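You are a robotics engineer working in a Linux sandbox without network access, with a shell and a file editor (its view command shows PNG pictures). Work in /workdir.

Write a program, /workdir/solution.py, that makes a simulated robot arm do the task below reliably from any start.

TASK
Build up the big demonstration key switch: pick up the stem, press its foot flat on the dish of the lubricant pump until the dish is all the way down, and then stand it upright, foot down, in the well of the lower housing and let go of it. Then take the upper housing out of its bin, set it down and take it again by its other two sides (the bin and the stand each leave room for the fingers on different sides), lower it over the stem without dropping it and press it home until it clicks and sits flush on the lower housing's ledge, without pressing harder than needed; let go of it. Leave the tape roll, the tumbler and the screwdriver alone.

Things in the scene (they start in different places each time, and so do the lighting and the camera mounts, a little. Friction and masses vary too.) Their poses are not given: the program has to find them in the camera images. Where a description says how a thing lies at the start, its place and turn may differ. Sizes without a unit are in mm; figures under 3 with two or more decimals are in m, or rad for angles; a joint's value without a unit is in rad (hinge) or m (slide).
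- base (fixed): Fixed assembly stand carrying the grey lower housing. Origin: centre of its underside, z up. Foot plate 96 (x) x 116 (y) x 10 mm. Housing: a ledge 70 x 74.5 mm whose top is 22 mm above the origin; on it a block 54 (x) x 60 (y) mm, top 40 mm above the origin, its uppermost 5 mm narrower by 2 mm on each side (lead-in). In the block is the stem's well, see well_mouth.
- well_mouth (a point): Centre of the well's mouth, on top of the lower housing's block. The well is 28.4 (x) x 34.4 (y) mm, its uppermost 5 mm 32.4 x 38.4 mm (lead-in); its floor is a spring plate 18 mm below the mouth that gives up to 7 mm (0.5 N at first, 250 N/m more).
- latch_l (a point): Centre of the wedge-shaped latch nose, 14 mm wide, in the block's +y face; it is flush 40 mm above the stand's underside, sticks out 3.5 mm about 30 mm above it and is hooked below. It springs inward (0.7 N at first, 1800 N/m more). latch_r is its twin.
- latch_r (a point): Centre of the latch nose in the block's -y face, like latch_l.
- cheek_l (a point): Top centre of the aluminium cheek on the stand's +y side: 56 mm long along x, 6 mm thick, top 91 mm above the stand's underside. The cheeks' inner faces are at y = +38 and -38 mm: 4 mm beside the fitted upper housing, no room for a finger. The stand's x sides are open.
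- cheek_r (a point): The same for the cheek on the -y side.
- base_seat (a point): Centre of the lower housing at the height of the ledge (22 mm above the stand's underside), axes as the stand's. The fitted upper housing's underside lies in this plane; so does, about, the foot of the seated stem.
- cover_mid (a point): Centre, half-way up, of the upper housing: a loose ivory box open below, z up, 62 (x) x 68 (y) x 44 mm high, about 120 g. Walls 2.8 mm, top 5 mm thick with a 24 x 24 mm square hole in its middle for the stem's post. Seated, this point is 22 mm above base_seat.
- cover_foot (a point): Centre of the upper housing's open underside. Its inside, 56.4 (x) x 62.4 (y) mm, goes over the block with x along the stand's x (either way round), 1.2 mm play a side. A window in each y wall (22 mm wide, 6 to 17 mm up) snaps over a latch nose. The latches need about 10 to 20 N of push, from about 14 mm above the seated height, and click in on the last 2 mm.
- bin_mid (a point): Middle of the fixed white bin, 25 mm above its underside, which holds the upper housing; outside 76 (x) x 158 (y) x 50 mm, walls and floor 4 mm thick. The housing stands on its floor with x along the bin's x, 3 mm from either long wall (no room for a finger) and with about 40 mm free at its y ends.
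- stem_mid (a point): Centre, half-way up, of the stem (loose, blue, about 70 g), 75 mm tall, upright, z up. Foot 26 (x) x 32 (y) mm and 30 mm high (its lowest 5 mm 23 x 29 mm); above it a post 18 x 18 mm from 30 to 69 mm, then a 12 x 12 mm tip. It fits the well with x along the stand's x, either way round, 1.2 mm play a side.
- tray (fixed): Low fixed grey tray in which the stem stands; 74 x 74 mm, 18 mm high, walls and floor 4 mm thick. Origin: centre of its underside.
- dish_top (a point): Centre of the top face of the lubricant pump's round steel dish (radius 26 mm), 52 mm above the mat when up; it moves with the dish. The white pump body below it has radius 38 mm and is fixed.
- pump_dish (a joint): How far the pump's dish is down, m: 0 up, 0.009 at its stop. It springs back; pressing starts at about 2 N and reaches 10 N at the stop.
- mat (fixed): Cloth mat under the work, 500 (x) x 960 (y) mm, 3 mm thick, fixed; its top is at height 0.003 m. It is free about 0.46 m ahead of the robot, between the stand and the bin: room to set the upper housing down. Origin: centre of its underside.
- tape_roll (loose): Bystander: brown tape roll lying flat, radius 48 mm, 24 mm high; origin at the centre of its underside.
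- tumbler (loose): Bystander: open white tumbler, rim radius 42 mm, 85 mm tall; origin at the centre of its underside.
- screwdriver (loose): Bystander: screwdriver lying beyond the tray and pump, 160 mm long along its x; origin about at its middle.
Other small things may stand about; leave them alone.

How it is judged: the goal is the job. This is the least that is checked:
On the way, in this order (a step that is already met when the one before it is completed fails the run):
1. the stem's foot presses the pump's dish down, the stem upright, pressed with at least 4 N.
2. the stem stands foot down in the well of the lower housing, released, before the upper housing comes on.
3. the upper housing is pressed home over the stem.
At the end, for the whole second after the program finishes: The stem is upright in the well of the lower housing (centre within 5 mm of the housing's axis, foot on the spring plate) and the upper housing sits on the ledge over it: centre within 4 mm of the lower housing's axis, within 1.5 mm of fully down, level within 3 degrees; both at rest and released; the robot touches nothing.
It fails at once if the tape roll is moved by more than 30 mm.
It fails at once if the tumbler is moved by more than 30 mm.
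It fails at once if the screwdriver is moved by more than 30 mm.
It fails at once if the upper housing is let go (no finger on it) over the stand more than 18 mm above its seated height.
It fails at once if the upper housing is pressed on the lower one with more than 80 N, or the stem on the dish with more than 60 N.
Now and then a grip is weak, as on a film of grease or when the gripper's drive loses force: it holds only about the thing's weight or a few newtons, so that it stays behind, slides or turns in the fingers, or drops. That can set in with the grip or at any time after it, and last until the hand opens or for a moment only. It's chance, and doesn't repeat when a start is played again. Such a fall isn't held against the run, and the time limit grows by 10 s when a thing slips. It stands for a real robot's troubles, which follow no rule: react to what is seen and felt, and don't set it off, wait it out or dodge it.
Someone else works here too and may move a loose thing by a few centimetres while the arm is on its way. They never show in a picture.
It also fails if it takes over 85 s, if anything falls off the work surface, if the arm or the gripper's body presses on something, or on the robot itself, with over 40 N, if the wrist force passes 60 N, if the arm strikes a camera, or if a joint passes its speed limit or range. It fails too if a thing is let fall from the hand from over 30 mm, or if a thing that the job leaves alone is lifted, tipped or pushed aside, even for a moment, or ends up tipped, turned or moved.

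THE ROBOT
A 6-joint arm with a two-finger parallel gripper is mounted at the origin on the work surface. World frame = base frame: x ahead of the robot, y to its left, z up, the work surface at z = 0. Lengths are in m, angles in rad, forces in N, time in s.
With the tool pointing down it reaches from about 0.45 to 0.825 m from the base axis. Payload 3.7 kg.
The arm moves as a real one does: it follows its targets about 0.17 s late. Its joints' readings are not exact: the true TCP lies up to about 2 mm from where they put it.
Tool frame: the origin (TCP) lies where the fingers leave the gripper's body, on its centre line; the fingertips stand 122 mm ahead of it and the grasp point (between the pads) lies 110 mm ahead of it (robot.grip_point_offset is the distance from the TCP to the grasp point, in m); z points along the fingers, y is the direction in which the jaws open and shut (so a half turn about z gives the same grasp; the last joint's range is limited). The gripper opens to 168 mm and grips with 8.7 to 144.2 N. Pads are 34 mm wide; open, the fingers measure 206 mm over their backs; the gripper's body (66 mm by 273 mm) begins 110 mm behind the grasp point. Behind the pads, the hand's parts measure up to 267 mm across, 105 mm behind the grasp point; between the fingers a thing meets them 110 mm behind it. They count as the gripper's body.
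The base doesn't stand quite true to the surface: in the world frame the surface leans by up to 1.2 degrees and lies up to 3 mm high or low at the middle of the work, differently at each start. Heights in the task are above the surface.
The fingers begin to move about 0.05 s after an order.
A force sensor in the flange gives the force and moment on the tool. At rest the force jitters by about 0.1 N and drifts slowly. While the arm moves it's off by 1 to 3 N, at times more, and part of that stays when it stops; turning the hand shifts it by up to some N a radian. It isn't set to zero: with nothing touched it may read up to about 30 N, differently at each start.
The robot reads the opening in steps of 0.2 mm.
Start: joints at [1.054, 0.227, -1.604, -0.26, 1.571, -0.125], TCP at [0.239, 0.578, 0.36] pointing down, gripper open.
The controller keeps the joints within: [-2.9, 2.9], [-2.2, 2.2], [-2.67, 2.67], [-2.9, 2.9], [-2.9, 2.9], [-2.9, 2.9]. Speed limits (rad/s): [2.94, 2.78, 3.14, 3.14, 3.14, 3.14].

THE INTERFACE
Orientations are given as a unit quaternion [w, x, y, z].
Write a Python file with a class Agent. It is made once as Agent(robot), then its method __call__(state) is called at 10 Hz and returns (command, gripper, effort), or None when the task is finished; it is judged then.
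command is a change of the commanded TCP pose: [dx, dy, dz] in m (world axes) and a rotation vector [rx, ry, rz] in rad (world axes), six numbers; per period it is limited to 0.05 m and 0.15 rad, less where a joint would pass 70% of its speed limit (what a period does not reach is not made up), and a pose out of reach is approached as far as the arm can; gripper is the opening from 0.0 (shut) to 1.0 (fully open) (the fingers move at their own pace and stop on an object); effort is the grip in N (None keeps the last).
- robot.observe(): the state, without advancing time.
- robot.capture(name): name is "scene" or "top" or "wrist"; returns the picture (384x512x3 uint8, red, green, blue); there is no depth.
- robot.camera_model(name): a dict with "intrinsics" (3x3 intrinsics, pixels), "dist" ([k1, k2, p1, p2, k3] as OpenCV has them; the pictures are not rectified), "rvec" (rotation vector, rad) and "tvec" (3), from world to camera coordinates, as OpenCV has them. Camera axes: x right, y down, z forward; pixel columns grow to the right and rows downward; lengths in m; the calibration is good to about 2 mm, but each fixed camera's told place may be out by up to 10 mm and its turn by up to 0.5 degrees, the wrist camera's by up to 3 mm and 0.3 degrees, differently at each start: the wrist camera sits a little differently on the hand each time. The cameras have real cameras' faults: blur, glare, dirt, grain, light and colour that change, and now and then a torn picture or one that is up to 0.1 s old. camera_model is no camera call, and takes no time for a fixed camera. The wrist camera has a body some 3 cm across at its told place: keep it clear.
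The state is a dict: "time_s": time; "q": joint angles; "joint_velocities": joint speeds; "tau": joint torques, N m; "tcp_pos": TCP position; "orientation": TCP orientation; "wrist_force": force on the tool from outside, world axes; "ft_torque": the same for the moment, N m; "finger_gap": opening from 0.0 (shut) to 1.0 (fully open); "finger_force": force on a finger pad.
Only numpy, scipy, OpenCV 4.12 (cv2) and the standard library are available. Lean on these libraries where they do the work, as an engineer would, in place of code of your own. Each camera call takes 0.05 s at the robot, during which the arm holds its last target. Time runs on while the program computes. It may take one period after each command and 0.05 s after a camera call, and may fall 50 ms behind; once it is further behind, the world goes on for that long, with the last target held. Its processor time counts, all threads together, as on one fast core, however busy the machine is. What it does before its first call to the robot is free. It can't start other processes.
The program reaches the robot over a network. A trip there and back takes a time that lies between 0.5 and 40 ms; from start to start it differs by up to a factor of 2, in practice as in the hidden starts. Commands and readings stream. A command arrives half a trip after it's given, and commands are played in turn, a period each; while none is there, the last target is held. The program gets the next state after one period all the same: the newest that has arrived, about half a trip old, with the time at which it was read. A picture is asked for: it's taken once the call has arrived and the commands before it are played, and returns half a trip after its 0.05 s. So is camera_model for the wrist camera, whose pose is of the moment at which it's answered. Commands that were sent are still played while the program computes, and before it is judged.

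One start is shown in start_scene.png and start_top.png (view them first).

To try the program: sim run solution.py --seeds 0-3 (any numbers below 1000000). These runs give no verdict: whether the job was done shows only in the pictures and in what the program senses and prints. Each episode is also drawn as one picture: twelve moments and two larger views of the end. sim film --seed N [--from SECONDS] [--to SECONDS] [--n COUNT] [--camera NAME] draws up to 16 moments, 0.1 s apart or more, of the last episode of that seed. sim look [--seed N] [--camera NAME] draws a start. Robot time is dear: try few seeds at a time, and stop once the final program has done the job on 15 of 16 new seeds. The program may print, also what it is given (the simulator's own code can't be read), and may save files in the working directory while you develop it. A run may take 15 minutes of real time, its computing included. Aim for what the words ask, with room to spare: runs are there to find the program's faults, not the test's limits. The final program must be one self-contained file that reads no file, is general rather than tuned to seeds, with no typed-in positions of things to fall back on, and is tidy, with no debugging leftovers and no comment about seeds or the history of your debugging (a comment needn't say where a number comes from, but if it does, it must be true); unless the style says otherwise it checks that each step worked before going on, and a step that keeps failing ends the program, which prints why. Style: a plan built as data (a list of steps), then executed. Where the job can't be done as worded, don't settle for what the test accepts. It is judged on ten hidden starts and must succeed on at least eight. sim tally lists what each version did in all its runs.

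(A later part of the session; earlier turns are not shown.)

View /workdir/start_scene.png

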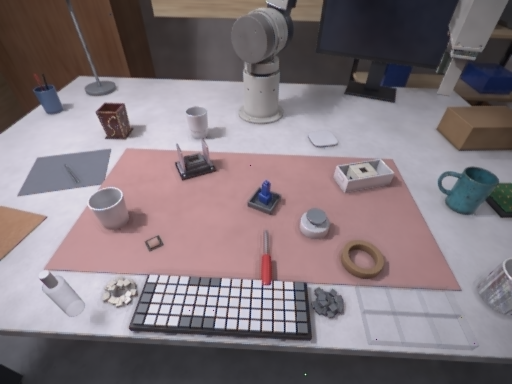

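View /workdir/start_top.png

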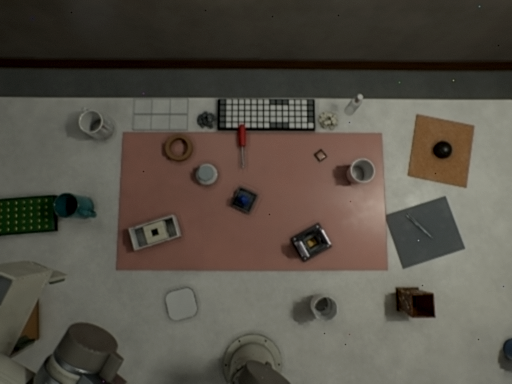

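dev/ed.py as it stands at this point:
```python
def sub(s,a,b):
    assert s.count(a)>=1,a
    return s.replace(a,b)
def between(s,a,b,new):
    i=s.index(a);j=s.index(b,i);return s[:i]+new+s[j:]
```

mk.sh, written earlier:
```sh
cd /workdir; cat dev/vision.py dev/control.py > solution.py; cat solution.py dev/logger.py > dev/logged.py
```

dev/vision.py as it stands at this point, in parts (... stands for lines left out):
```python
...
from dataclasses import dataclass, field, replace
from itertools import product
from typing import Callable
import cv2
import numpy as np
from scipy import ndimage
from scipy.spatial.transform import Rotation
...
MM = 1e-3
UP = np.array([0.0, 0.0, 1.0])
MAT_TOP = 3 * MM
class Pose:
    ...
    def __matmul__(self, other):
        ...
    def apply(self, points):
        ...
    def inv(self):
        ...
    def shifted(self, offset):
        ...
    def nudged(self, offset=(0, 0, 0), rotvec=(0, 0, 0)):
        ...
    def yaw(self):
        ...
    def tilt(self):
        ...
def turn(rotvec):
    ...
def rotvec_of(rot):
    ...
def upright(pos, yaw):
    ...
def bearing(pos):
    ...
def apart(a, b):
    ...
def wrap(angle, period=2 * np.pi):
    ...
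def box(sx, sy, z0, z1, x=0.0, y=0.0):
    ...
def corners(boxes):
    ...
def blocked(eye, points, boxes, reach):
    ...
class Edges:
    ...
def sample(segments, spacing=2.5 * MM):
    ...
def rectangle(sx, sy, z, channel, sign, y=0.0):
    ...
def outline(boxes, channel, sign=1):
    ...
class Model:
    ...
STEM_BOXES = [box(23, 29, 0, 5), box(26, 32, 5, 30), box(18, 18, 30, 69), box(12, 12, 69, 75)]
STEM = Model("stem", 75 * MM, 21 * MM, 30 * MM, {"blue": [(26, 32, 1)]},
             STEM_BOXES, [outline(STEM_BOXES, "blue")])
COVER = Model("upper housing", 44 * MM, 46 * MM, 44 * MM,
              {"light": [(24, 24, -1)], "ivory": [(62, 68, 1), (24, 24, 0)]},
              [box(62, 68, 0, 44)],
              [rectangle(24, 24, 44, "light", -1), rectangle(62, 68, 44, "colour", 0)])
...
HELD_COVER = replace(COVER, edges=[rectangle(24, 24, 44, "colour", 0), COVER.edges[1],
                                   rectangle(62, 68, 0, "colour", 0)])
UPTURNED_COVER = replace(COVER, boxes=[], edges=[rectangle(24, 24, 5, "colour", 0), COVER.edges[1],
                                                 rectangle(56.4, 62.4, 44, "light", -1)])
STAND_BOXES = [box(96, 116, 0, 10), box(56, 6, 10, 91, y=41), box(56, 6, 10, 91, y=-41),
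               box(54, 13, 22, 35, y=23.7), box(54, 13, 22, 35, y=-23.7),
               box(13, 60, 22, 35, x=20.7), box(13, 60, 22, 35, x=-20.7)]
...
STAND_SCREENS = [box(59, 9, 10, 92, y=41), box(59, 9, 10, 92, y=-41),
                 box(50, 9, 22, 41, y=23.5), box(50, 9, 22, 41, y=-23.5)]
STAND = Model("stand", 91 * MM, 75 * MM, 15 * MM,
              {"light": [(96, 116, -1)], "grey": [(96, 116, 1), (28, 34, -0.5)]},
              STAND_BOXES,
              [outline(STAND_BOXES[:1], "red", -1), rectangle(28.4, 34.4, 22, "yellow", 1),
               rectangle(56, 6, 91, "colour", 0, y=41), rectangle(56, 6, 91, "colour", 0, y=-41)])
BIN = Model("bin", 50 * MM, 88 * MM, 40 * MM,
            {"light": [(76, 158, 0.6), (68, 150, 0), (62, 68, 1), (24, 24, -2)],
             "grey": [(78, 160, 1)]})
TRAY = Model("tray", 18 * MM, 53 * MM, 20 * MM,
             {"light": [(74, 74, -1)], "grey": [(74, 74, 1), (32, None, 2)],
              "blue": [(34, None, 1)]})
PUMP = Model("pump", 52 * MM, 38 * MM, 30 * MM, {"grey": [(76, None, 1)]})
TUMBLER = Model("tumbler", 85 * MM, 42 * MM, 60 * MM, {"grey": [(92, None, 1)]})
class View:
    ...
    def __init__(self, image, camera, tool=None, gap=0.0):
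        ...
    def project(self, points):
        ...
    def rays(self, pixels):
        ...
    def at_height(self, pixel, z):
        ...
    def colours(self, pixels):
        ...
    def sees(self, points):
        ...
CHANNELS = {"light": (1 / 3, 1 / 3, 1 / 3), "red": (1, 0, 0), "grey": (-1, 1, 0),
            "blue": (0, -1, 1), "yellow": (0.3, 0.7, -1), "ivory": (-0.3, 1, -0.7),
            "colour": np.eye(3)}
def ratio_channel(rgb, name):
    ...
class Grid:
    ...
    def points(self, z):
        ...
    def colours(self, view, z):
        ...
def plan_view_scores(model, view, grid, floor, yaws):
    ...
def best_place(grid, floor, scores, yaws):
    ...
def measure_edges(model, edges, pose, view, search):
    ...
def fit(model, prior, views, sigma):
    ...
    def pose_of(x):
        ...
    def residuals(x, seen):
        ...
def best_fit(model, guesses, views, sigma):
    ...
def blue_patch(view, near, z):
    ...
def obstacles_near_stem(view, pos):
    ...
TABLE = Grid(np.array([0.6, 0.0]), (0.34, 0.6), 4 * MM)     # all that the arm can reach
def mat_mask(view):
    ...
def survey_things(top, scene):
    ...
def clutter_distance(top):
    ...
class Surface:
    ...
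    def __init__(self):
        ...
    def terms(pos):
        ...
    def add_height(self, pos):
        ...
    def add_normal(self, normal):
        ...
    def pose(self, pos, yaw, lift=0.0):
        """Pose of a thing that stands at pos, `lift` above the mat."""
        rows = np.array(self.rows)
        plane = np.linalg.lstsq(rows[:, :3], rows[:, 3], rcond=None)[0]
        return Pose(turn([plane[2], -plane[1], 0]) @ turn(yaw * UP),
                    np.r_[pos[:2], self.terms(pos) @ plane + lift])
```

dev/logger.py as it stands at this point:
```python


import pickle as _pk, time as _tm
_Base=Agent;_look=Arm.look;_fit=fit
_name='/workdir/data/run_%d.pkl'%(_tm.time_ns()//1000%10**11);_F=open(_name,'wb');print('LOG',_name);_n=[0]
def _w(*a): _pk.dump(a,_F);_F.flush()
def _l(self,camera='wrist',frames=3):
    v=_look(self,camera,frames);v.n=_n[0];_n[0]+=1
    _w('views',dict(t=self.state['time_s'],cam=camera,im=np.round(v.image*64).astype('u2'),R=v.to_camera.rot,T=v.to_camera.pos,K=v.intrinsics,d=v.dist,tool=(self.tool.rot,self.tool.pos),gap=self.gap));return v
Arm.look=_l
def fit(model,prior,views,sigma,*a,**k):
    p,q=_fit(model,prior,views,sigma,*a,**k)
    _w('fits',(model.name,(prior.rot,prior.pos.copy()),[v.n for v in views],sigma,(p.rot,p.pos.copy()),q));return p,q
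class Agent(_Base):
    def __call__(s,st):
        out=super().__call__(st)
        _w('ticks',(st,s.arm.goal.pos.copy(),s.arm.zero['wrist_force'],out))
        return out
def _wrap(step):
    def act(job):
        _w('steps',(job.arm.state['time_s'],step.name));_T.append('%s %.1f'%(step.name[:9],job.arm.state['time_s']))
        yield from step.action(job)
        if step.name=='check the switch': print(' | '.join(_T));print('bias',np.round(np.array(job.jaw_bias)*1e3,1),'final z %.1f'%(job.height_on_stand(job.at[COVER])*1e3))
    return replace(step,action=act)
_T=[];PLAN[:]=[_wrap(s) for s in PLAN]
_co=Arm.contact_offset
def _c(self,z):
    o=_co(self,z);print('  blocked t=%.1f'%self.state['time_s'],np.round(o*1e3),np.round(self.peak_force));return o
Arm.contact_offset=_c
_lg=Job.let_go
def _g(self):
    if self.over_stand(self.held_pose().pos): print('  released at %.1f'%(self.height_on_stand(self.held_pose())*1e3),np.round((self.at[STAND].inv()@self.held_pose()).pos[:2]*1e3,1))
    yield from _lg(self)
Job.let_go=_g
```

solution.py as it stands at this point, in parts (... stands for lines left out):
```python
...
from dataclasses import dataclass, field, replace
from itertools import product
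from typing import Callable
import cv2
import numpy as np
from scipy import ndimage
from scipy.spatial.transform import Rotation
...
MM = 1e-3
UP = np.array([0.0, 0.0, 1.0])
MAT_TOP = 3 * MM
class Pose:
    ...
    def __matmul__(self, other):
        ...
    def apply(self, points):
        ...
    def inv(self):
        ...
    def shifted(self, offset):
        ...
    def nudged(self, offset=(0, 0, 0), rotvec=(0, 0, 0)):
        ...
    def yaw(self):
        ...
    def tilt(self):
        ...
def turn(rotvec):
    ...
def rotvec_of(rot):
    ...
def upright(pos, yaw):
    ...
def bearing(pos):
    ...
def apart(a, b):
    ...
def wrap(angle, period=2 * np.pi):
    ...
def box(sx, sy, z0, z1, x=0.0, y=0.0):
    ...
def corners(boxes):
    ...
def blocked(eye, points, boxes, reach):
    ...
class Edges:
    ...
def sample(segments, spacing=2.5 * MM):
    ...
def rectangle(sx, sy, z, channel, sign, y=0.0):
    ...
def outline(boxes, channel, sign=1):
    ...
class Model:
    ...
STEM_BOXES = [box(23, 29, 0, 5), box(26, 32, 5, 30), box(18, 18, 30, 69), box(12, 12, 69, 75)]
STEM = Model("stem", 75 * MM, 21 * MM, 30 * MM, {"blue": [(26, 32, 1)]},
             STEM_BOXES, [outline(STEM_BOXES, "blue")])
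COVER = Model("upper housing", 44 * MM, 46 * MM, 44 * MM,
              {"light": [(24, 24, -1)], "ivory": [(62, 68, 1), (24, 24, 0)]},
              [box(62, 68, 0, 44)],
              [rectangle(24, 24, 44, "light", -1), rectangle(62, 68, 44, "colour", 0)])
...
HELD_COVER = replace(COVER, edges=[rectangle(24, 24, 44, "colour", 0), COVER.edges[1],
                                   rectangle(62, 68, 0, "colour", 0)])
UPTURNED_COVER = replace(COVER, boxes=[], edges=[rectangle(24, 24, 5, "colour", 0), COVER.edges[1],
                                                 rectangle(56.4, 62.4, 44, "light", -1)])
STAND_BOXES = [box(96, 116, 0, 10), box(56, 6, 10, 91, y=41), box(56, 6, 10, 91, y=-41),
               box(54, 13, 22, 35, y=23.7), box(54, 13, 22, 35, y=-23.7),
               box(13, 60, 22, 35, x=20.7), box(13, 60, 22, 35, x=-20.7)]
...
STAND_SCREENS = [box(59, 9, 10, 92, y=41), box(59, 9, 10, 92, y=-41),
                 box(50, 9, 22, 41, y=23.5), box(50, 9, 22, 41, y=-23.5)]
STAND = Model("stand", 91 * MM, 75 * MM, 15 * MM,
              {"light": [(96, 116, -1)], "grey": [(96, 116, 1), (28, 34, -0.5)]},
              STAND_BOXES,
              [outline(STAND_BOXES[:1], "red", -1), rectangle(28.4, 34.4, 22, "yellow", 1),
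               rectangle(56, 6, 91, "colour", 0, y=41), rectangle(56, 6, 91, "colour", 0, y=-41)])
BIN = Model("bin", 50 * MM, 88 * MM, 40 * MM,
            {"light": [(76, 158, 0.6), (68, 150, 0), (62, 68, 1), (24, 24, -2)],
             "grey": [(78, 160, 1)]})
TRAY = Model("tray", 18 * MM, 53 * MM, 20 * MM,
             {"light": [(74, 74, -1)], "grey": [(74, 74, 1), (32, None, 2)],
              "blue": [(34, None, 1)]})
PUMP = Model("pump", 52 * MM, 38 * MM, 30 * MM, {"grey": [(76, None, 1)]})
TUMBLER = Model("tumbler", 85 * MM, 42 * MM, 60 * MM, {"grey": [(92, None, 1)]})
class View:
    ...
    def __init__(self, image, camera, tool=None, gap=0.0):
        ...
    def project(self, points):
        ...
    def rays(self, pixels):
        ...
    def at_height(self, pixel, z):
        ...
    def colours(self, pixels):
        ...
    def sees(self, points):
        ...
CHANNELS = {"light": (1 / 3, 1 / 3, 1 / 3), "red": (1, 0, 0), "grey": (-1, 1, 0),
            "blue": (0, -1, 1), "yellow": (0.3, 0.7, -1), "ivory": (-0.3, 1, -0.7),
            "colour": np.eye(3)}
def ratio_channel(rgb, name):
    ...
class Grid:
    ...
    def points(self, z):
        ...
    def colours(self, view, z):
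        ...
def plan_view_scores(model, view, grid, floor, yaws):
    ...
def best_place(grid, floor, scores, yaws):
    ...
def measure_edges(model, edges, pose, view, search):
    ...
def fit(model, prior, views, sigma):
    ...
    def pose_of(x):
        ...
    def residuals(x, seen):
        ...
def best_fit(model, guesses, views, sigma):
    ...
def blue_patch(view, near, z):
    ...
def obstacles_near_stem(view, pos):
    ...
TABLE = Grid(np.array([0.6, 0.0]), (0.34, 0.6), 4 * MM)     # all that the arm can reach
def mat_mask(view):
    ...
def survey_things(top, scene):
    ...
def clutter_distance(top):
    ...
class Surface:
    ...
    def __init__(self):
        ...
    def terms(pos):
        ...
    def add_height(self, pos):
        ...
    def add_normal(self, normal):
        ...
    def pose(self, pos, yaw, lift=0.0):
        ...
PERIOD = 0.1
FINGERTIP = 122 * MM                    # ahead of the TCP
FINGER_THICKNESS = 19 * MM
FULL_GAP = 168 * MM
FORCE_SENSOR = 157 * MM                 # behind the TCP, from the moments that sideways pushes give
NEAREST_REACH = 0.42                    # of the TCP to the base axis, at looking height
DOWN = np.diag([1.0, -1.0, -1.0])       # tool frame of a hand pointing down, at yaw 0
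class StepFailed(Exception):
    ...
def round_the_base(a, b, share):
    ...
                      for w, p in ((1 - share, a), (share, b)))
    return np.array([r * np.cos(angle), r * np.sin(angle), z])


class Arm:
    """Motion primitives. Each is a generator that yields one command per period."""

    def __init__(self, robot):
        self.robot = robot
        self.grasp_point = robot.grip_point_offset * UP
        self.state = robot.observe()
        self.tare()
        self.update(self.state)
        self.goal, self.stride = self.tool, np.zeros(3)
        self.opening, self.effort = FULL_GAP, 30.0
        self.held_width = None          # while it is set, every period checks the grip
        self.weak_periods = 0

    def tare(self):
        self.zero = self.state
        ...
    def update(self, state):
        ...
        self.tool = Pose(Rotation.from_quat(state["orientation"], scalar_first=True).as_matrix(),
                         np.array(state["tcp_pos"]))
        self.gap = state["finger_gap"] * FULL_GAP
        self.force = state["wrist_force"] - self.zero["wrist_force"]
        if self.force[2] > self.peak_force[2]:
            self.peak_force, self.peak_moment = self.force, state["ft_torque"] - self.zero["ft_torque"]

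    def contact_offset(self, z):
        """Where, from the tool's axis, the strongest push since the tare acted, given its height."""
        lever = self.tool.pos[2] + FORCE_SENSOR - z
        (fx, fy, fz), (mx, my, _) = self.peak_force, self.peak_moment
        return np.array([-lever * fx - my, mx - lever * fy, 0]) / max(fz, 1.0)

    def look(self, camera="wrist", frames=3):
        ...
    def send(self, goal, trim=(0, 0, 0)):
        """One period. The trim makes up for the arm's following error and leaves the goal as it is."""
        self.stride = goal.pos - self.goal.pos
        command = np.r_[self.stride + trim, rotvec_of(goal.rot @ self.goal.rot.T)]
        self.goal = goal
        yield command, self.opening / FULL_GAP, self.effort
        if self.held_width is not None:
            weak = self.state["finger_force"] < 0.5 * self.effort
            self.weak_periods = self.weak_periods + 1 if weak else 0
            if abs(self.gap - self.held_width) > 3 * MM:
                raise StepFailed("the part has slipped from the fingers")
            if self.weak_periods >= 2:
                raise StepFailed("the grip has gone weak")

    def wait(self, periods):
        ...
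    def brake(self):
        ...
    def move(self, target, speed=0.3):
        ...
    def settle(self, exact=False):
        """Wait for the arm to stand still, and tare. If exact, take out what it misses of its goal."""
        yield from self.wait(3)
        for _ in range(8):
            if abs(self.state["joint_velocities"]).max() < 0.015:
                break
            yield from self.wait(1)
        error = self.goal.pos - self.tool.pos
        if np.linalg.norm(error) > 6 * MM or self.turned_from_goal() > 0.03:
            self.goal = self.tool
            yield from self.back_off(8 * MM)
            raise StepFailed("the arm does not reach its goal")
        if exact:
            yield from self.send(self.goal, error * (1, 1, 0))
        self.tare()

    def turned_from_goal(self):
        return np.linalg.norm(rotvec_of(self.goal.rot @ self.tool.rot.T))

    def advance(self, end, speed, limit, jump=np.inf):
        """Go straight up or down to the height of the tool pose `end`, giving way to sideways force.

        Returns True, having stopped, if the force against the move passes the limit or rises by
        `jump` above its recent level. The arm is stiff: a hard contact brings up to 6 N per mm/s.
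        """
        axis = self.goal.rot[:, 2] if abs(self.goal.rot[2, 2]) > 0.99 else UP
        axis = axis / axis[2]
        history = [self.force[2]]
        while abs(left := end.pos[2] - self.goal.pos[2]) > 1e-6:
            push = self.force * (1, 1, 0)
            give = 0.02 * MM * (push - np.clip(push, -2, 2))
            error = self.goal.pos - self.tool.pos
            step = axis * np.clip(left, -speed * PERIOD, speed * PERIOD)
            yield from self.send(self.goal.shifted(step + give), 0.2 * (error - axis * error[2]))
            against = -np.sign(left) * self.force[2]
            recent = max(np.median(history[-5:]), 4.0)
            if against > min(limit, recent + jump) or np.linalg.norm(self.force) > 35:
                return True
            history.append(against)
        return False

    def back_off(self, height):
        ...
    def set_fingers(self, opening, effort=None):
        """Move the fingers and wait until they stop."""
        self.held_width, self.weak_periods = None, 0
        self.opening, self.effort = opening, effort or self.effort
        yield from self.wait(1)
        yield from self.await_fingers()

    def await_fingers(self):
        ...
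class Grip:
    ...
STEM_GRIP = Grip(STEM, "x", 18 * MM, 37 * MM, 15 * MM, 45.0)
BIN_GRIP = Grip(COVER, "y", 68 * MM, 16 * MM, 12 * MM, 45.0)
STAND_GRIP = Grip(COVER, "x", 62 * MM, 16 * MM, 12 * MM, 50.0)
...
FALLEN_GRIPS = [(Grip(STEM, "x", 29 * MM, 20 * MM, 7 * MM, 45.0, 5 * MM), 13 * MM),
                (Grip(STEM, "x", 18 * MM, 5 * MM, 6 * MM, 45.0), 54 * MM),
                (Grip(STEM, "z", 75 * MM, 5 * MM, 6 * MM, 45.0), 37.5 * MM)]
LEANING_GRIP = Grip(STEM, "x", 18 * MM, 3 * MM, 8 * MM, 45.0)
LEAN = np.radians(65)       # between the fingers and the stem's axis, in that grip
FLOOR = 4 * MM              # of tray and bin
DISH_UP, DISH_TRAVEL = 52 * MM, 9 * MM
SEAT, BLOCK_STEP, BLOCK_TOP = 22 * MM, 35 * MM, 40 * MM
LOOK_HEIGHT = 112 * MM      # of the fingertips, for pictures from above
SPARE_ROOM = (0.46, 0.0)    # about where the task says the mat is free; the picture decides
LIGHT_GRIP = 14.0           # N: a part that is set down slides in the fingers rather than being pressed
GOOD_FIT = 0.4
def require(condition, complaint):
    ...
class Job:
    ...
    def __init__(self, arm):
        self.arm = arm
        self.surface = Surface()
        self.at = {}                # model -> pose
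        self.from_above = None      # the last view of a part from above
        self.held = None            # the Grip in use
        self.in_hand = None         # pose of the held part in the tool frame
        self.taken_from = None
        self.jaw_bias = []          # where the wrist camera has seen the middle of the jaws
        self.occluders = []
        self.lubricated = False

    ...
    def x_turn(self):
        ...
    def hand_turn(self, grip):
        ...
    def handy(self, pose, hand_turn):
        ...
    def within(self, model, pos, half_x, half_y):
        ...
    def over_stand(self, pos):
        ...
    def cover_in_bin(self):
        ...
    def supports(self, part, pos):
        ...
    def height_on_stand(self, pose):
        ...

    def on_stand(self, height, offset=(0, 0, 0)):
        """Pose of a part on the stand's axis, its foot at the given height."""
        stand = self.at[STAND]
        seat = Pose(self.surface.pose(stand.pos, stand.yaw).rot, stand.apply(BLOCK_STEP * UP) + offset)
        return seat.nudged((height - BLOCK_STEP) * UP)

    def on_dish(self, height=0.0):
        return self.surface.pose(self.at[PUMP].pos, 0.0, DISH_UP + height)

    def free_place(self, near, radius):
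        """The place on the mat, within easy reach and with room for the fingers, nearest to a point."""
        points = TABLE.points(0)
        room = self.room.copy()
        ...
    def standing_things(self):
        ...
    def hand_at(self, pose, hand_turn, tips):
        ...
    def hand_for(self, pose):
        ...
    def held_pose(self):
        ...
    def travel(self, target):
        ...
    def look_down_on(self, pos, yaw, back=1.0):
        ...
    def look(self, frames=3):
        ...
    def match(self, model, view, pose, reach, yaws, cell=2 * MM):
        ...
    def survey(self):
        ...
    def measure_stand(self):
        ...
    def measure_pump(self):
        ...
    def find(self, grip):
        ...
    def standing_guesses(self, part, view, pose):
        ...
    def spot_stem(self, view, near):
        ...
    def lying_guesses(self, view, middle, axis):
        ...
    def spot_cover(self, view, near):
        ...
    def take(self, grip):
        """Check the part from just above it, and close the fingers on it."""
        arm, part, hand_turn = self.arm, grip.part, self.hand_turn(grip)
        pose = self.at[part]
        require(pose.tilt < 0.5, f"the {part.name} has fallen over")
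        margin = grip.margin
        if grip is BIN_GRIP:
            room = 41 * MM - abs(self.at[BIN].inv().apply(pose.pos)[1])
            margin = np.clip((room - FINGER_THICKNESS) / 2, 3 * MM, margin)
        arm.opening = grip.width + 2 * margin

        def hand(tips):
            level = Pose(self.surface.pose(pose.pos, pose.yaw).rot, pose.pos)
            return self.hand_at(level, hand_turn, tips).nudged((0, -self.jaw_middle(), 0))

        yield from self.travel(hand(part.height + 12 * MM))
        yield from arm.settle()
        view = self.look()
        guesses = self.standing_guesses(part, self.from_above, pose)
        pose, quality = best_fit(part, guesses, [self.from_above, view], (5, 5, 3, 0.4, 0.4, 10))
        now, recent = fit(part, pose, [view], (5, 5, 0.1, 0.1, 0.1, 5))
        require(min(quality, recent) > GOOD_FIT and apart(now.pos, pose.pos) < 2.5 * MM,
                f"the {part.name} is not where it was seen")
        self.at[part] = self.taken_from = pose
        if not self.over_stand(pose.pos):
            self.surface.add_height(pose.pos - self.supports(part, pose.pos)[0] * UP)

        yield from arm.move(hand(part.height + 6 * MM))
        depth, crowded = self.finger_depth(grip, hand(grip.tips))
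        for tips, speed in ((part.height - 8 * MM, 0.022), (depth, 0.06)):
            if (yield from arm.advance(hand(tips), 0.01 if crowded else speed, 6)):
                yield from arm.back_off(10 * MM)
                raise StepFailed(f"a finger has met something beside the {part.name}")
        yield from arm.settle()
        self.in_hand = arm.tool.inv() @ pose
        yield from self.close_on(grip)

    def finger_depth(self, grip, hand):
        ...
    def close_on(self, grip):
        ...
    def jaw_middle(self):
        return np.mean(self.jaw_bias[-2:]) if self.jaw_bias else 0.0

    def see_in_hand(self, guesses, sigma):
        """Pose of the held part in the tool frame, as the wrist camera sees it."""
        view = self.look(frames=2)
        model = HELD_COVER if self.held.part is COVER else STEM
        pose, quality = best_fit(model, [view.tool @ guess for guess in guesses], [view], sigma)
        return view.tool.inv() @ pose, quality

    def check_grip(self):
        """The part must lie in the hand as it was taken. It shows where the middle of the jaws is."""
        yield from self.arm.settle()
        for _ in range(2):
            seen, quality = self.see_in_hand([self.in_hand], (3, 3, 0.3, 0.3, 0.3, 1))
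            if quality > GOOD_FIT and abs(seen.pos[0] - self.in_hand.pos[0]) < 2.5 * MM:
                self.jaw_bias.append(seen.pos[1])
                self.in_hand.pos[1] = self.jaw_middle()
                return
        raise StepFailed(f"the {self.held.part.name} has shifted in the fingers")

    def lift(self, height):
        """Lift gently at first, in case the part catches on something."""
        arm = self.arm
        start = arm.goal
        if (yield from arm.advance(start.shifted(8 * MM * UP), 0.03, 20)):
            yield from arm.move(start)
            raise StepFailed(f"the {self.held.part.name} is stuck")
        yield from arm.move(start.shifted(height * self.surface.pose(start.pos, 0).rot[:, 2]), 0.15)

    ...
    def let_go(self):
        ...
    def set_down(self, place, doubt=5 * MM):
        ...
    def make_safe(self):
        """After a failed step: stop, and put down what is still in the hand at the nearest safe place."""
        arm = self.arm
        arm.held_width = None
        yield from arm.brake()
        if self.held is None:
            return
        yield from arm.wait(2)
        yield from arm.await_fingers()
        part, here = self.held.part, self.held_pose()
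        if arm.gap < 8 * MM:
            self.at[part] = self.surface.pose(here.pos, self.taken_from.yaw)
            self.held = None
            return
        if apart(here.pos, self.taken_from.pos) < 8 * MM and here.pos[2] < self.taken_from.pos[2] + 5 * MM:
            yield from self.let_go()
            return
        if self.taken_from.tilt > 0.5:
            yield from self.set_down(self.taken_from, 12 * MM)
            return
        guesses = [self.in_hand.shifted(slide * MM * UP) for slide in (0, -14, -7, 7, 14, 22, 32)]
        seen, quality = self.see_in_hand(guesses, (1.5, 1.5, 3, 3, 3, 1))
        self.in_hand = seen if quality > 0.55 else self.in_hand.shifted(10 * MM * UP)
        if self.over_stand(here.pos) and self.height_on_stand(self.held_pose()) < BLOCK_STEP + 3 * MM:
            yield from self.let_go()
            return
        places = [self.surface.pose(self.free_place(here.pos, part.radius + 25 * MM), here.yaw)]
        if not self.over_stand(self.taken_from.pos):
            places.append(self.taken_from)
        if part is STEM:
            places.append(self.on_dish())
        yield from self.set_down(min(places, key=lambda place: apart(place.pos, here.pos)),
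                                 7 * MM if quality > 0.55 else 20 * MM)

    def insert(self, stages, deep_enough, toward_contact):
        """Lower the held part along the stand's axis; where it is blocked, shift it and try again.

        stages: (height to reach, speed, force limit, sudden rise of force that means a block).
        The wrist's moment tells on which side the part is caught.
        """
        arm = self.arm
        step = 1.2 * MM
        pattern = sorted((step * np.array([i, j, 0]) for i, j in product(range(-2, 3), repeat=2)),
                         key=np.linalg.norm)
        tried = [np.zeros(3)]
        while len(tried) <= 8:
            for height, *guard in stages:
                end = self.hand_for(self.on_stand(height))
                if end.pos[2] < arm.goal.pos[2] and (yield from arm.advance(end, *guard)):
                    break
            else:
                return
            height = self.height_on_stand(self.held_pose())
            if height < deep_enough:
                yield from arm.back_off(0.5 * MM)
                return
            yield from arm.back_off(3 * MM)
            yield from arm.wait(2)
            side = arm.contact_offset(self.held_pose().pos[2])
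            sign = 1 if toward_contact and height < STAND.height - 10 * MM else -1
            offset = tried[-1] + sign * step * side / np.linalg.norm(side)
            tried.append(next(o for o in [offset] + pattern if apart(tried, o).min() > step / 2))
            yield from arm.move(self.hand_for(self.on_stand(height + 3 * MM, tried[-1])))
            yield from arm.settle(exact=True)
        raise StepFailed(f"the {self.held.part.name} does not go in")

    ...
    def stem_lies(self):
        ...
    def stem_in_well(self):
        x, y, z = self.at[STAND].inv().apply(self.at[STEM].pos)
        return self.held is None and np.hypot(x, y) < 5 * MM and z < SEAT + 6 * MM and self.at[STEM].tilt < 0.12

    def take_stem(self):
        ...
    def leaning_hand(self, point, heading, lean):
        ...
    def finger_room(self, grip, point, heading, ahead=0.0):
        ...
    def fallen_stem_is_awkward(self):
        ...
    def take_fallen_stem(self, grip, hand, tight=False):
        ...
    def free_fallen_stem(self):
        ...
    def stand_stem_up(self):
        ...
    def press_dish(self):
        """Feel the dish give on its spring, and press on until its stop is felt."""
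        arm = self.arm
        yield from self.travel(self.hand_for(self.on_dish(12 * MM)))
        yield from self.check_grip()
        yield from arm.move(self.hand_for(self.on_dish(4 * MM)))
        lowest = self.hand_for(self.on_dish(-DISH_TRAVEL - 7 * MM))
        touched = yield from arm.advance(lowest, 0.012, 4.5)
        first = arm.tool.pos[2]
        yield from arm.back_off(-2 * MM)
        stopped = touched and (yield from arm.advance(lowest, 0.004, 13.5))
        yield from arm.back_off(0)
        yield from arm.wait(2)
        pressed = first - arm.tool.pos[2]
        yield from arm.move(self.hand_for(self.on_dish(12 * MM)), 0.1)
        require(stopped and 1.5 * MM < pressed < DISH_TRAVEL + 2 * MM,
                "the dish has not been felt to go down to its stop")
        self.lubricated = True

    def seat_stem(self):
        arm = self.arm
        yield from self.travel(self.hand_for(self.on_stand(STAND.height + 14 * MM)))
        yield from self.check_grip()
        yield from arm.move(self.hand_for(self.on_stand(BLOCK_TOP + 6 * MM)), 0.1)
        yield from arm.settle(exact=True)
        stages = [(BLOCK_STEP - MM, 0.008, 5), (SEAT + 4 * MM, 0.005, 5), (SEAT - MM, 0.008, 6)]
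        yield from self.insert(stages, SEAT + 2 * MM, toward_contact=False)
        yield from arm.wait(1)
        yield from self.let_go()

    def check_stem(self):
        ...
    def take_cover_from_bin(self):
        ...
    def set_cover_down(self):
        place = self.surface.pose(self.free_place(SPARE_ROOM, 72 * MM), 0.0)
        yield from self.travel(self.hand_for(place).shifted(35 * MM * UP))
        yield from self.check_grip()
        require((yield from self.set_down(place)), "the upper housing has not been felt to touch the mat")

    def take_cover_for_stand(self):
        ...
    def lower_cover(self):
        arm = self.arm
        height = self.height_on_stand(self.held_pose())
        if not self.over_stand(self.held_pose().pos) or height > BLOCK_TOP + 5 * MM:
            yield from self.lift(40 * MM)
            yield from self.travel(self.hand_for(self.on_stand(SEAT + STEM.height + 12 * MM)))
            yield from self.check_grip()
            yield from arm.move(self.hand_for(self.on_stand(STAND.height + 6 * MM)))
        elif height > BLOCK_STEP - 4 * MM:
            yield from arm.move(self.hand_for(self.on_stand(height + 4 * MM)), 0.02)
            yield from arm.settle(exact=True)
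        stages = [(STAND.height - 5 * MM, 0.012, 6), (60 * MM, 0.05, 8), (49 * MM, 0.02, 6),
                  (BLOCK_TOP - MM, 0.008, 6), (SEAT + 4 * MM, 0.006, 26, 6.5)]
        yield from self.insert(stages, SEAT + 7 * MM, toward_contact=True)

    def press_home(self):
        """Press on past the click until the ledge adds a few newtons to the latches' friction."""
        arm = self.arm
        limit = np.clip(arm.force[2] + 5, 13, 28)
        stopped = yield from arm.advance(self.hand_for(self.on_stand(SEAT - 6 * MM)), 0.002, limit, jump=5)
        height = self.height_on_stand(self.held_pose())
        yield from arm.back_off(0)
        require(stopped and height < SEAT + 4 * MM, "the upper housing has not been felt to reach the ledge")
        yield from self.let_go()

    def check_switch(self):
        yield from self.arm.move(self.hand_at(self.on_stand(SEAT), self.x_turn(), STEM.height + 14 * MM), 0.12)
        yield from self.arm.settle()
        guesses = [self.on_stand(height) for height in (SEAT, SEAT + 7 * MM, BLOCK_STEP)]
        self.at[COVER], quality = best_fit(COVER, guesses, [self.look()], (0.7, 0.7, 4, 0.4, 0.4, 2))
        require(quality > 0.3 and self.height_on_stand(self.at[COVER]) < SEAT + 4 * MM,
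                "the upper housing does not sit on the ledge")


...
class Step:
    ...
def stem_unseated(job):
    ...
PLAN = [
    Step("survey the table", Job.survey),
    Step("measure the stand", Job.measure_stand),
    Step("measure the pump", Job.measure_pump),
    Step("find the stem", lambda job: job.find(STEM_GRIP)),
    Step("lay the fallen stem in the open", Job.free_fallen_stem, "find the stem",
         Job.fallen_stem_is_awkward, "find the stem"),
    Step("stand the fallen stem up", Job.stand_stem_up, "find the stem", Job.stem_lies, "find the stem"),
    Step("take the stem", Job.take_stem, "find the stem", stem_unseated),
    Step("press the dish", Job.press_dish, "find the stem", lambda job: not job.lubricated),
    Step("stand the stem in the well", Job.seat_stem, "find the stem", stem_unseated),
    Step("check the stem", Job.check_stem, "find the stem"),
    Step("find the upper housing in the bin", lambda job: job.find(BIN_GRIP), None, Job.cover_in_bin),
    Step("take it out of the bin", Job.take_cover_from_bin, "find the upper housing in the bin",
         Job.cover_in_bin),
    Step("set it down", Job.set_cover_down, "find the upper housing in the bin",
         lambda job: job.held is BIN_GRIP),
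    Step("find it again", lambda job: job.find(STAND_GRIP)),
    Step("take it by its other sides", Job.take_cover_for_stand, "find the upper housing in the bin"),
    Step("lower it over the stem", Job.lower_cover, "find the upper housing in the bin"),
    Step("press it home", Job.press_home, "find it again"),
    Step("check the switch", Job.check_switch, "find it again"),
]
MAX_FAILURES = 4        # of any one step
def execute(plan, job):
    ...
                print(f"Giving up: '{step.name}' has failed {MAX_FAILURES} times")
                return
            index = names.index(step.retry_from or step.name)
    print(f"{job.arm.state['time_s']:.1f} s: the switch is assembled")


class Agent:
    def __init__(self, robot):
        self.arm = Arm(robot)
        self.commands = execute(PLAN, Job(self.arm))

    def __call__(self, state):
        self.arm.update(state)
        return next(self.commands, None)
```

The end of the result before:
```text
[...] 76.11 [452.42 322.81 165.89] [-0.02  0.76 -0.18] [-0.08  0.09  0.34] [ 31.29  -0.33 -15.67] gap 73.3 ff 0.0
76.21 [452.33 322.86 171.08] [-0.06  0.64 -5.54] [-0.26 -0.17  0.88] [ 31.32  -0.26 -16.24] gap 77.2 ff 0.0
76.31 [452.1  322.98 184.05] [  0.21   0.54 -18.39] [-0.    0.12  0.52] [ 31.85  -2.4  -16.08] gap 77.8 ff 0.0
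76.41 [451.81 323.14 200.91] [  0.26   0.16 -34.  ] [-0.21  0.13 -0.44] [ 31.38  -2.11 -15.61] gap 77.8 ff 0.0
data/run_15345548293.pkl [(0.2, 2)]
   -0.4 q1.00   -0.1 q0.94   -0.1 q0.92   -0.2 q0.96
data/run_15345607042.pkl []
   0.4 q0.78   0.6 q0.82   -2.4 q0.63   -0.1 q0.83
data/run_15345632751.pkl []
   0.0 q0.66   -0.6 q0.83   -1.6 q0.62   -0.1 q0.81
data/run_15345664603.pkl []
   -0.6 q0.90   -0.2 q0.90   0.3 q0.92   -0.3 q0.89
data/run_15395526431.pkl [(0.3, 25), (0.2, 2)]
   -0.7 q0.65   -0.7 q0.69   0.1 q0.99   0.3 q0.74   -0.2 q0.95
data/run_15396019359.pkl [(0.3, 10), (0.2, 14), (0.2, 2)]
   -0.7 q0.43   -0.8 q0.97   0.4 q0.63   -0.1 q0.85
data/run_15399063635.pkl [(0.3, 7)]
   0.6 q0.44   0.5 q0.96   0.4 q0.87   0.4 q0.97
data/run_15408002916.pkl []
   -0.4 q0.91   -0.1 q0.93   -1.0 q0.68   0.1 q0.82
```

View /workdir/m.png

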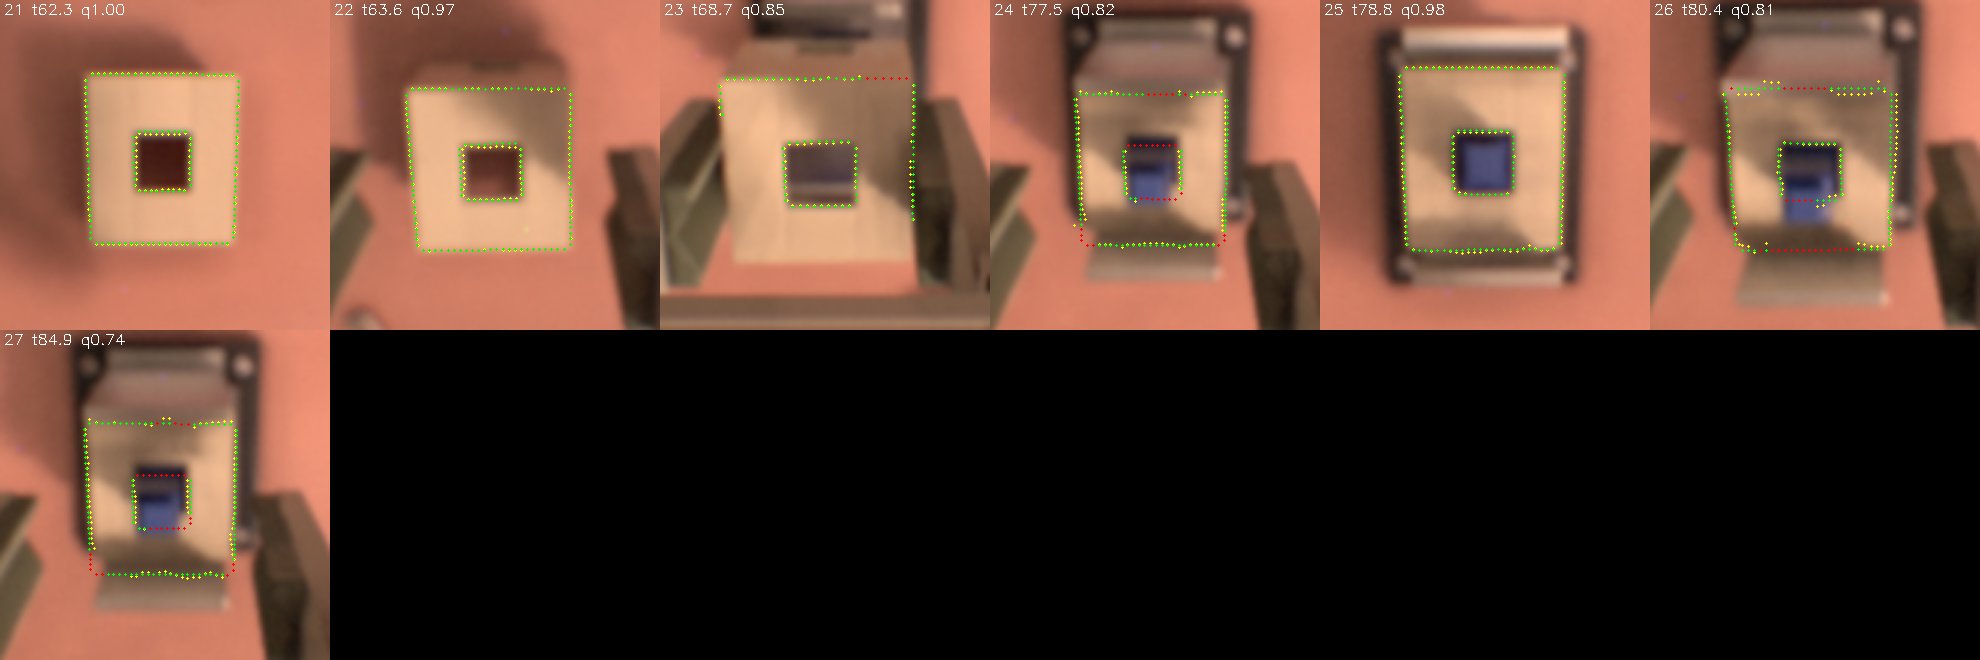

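```bash
cd /workdir; python3 - <<'E'
import sys;sys.path.insert(0,'dev')
from ed import *
s=open('dev/vision.py').read()
s=sub(s,'''                    np.r_[pos[:2], self.terms(pos) @ plane + lift])
''','''                    np.r_[pos[:2], self.terms(pos) @ plane + lift])

    @property
    def normal(self):
        return self.pose(TABLE.centre, 0.0).rot[:, 2]

    def levelled(self, pose, height):
        """The pose set square on the surface, turned about the point at that height on its axis."""
        return Pose(self.pose(pose.pos, pose.yaw).rot, pose.apply(height * UP)).nudged(-height * UP)
''')
open('dev/vision.py','w').write(s)
s=open('dev/control.py').read()
s=sub(s,'''    def __init__(self, robot):
        self.robot = robot
''','''    def __init__(self, robot, surface):
        self.robot, self.surface = robot, surface
''')
s=sub(s,'''        self.weak_periods = 0

''','''        self.weak_periods = 0
        self.heed_weak_grip = True

''')
s=sub(s,'''    def contact_offset(''','''    def lag(self):
        """What the grasp point misses of its goal."""
        return self.goal.apply(self.grasp_point) - self.tool.apply(self.grasp_point)

    def contact_offset(''')
s=sub(s,'''self.state["finger_force"] < 0.5 * self.effort''','''self.heed_weak_grip and self.state["finger_force"] < 0.85 * self.effort''')
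s=between(s,"        error = self.goal.pos - self.tool.pos\n        if np.linalg","            self.goal = self.tool",'''        turned = np.linalg.norm(rotvec_of(self.goal.rot @ self.tool.rot.T))
        if np.linalg.norm(self.lag()) > 7 * MM or turned > 0.03:
''')
s=sub(s,"self.send(self.goal, error * (1, 1, 0))","self.send(self.goal, self.lag() * (1, 1, 0))")
s=between(s,"    def turned_from_goal","    def advance","")
s=sub(s,'''        axis = self.goal.rot[:, 2] if abs(self.goal.rot[2, 2]) > 0.99 else UP
        axis = axis / axis[2]
''','''        axis = self.surface.normal / self.surface.normal[2]
''')
s=sub(s,"            error = self.goal.pos - self.tool.pos\n","            error = self.lag()\n")
s=sub(s,"Go straight up or down to the height of the tool pose `end`, giving way to sideways force.","Go along the surface's normal to the height of the pose `end`, giving way to sideways force.")
s=sub(s,"self.held_width, self.weak_periods = None, 0","self.held_width, self.weak_periods, self.heed_weak_grip = None, 0, True")
s=sub(s,'''        self.arm = arm
        self.surface = Surface()
''','''        self.arm, self.surface = arm, arm.surface
''')
s=sub(s,"Arm(robot)\n","Arm(robot, Surface())\n")
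s=between(s,'''        stand = self.at[STAND]
        seat =''',"\n    def on_dish",'''        return self.surface.levelled(self.at[STAND], BLOCK_STEP).nudged(height * UP).shifted(offset)
''')
s=sub(s,'''            level = Pose(self.surface.pose(pose.pos, pose.yaw).rot, pose.pos)
            return self.hand_at(level, hand_turn, tips).nudged((0, -self.jaw_middle(), 0))
''','''            level = self.surface.levelled(pose, part.level)
            return self.hand_at(level, hand_turn, tips).nudged((0, -self.jaw_middle(), 0))
''')
s=sub(s,"self.in_hand = arm.tool.inv() @ pose\n","self.in_hand = arm.tool.inv() @ self.surface.levelled(pose, part.level)\n")
s=sub(s,"self.surface.pose(start.pos, 0).rot[:, 2]","self.surface.normal")
s=sub(s,"# where the wrist camera has seen the middle of the jaws","# (where the wrist camera has seen the middle of the jaws, weight)")
s=sub(s,"        return np.mean(self.jaw_bias[-2:]) if self.jaw_bias else 0.0\n",'''        places, weights = np.transpose(self.jaw_bias[-2:] or [(0.0, 1.0)])
        return np.average(places, weights=weights)
''')
s=sub(s,"def check_grip(self):","def check_grip(self, tolerance):")
s=sub(s,"if quality > GOOD_FIT and abs(seen.pos[0] - self.in_hand.pos[0]) < 2.5 * MM:","if quality > 0.3 and abs(seen.pos[0] - self.in_hand.pos[0]) < tolerance:")
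s=sub(s,"self.jaw_bias.append(seen.pos[1])","self.jaw_bias.append((seen.pos[1], quality ** 4))")
s=sub(s,'''self.on_dish(12 * MM)))
        yield from self.check_grip()''','''self.on_dish(12 * MM)))
        yield from self.check_grip(3 * MM)''')
s=sub(s,'''35 * MM * UP))
        yield from self.check_grip()''','''35 * MM * UP))
        yield from self.check_grip(4 * MM)''')
s=sub(s,'''        yield from self.travel(self.hand_for(self.on_stand(STAND.height + 14 * MM)))
        yield from self.check_grip()
''','''        yield from self.bring_over_stand(STAND.height + 14 * MM)
''')
s=sub(s,'''            yield from self.travel(self.hand_for(self.on_stand(SEAT + STEM.height + 12 * MM)))
            yield from self.check_grip()
''','''            yield from self.bring_over_stand(SEAT + STEM.height + 12 * MM)
''')
s=sub(s,'''    def insert(''','''    def bring_over_stand(self, height):
        """From here on, the safest way with a weakening grip is on down, not back."""
        yield from self.travel(self.hand_for(self.on_stand(height)))
        self.arm.heed_weak_grip = False
        yield from self.check_grip(2.5 * MM)

    def insert(''')
s=sub(s,'''            yield from arm.move(self.hand_for(self.on_stand(height + 4 * MM)), 0.02)
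            yield from arm.settle(exact=True)
''','''            raised = self.hand_for(self.on_stand(height + 4 * MM))
            if (yield from arm.advance(raised, 0.004, 10)):     # the latches hold it already
                return
            yield from arm.move(raised)
            yield from arm.settle(exact=True)
''')
s=sub(s,'''        limit = np.clip(arm''','''        arm.heed_weak_grip = True
        limit = np.clip(arm''')
s=sub(s,"< BLOCK_STEP + 3 * MM:\n            yield from self.let_go()","< BLOCK_TOP - MM:\n            yield from self.let_go()")
s=sub(s,"z < SEAT + 6 * MM","z < SEAT + 5 * MM")
s=between(s,"        guesses = [self.on_stand(height) for height in (SEAT, SEAT + 7",'''                "the upper housing does not sit''','''        self.at[COVER], quality = fit(COVER, self.on_stand(SEAT), [self.look()], (0.7, 0.7, 4, 0.4, 0.4, 2))
        require(quality > GOOD_FIT and self.height_on_stand(self.at[COVER]) < SEAT + 5 * MM,
''')
open('dev/control.py','w').write(s)
s=open('dev/logger.py').read()
s=s.replace("np.array(job.jaw_bias)*1e3","np.array(job.jaw_bias)[:,0]*1e3")
s+='''_fd=Job.find
def _f(self,grip):
    b=self.at[grip.part];yield from _fd(self,grip);d=apart(b.pos,self.at[grip.part].pos)
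    if d>.012: print('  %s found %.0f mm off at %.1f'%(grip.part.name,d*1e3,self.arm.state['time_s']), np.round(self.at[BIN].inv().apply(self.at[COVER].pos)*1e3) if grip is BIN_GRIP else '')
Job.find=_f
'''
open('dev/logger.py','w').write(s)
E
sh dev/mk.sh; sim run dev/logged.py --seeds 30-37 | grep -v drawn | sed 's/forces smoothed.*limit)//; s/survey th.*check the/.../'
```

```text
seed 30: ran (62.46 s, 0.68 s of it while the program computed)
  peaks (: {'wrist_N': 18.67, 'joint_speed': 0.5}
  printed:
    LOG /workdir/data/run_15548606121.pkl
      released at 21.8 [ 0.1 -0.3]
      released at 23.5 [0.9 0. ]
    ... 59.8
    bias [-0.6 -0.  -0.1 -0.3] final z 25.2
    61.1 s: the switch is assembled
seed 31: ran (62.92 s, 0.68 s of it while the program computed)
  peaks (: {'wrist_N': 26.28, 'joint_speed': 0.49}
  printed:
    LOG /workdir/data/run_15548611817.pkl
      stem found 20 mm off at 10.8 
      released at 22.1 [-0.1  0. ]
      upper housing found 14 mm off at 32.4 [0. 0. 6.]
      released at 21.8 [ 1.2 -0.9]
    ... 60.3
    bias [3.2 3.2 2.  2.4] final z 22.0
    61.6 s: the switch is assembled
seed 32: ran (61.23 s, 0.6 s of it while the program computed)
  peaks (: {'wrist_N': 21.06, 'joint_speed': 0.49}
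  printed:
    LOG /workdir/data/run_15548752233.pkl
      released at 22.1 [-0.3 -0.3]
      upper housing found 20 mm off at 30.8 [ 0. -1.  5.]
      released at 22.1 [-0.  -0.6]
    ... 58.6
    bias [-0.9  0.2 -0.8 -0.7] final z 21.5
    59.9 s: the switch is assembled
seed 33: ran (58.8 s, 0.74 s of it while the program computed)
  peaks (: {'wrist_N': 22.01, 'joint_speed': 0.49}
  printed:
    LOG /workdir/data/run_15548641029.pkl
      released at 21.4 [0. 0.]
      released at 23.0 [ 1.8 -0.3]
    ... 56.2
    bias [ 0.1  0.7 -0.2 -0.1] final z 23.9
    57.5 s: the switch is assembled
seed 34: ran (61.35 s, 0.72 s of it while the program computed)
  peaks (: {'wrist_N': 20.9, 'joint_speed': 0.49}
  printed:
    LOG /workdir/data/run_15594963771.pkl
      released at 21.8 [ 0. -0.]
      released at 23.5 [0.2 0.4]
    ... 58.8
    bias [-0.9 -0.9 -0.9 -0.9] final z 23.2
    60.0 s: the switch is assembled
seed 35: ran (58.92 s, 0.6 s of it while the program computed)
  peaks (: {'wrist_N': 21.21, 'joint_speed': 0.49}
  printed:
    LOG /workdir/data/run_15597101418.pkl
      released at 21.4 [-0.2 -0.1]
      released at 22.8 [ 0.8 -0.8]
    ... 56.4
    bias [0.5 0.8 0.3 0.4] final z 22.0
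    57.6 s: the switch is assembled
seed 36: ran (70.62 s, 0.86 s of it while the program computed)
  peaks (: {'wrist_N': 24.69, 'joint_speed': 0.5}
  printed:
    LOG /workdir/data/run_15598165377.pkl
    15.4 s, press the dish: the grip has gone weak
      released at 21.7 [ 0.2 -0.2]
    41.1 s, take it out of the bin: the upper housing is not where it was seen
      released at 24.1 [ 0.1 -0.4]
    ... 68.0
    bias [0.8 1.  1.9 0.9 1.2] final z 25.1
    69.3 s: the switch is assembled
seed 37: stopped at 78.95 s: the force at the wrist passed 60 N (78.95 s, 1.32 s of it while the program computed)
  peaks (: {'wrist_N': 61.16, 'joint_speed': 0.49}
  printed:
    LOG /workdir/data/run_15598534253.pkl
      released at 21.8 [-0.1 -0.1]
    55.7 s, press it home: the upper housing has not been felt to reach the ledge
      released at 26.0 [-0.3 -0. ]
    63.5 s, press it home: the upper housing has not been felt to reach the ledge
      released at 28.3 [ 0.1 -0.1]
    72.1 s, press it home: the upper housing has not been felt to reach the ledge
      released at 31.3 [-0.1  0.6]
      blocked t=78.9 [-30.  -9.   0.] [-11.  11.  33.]
8 run
```

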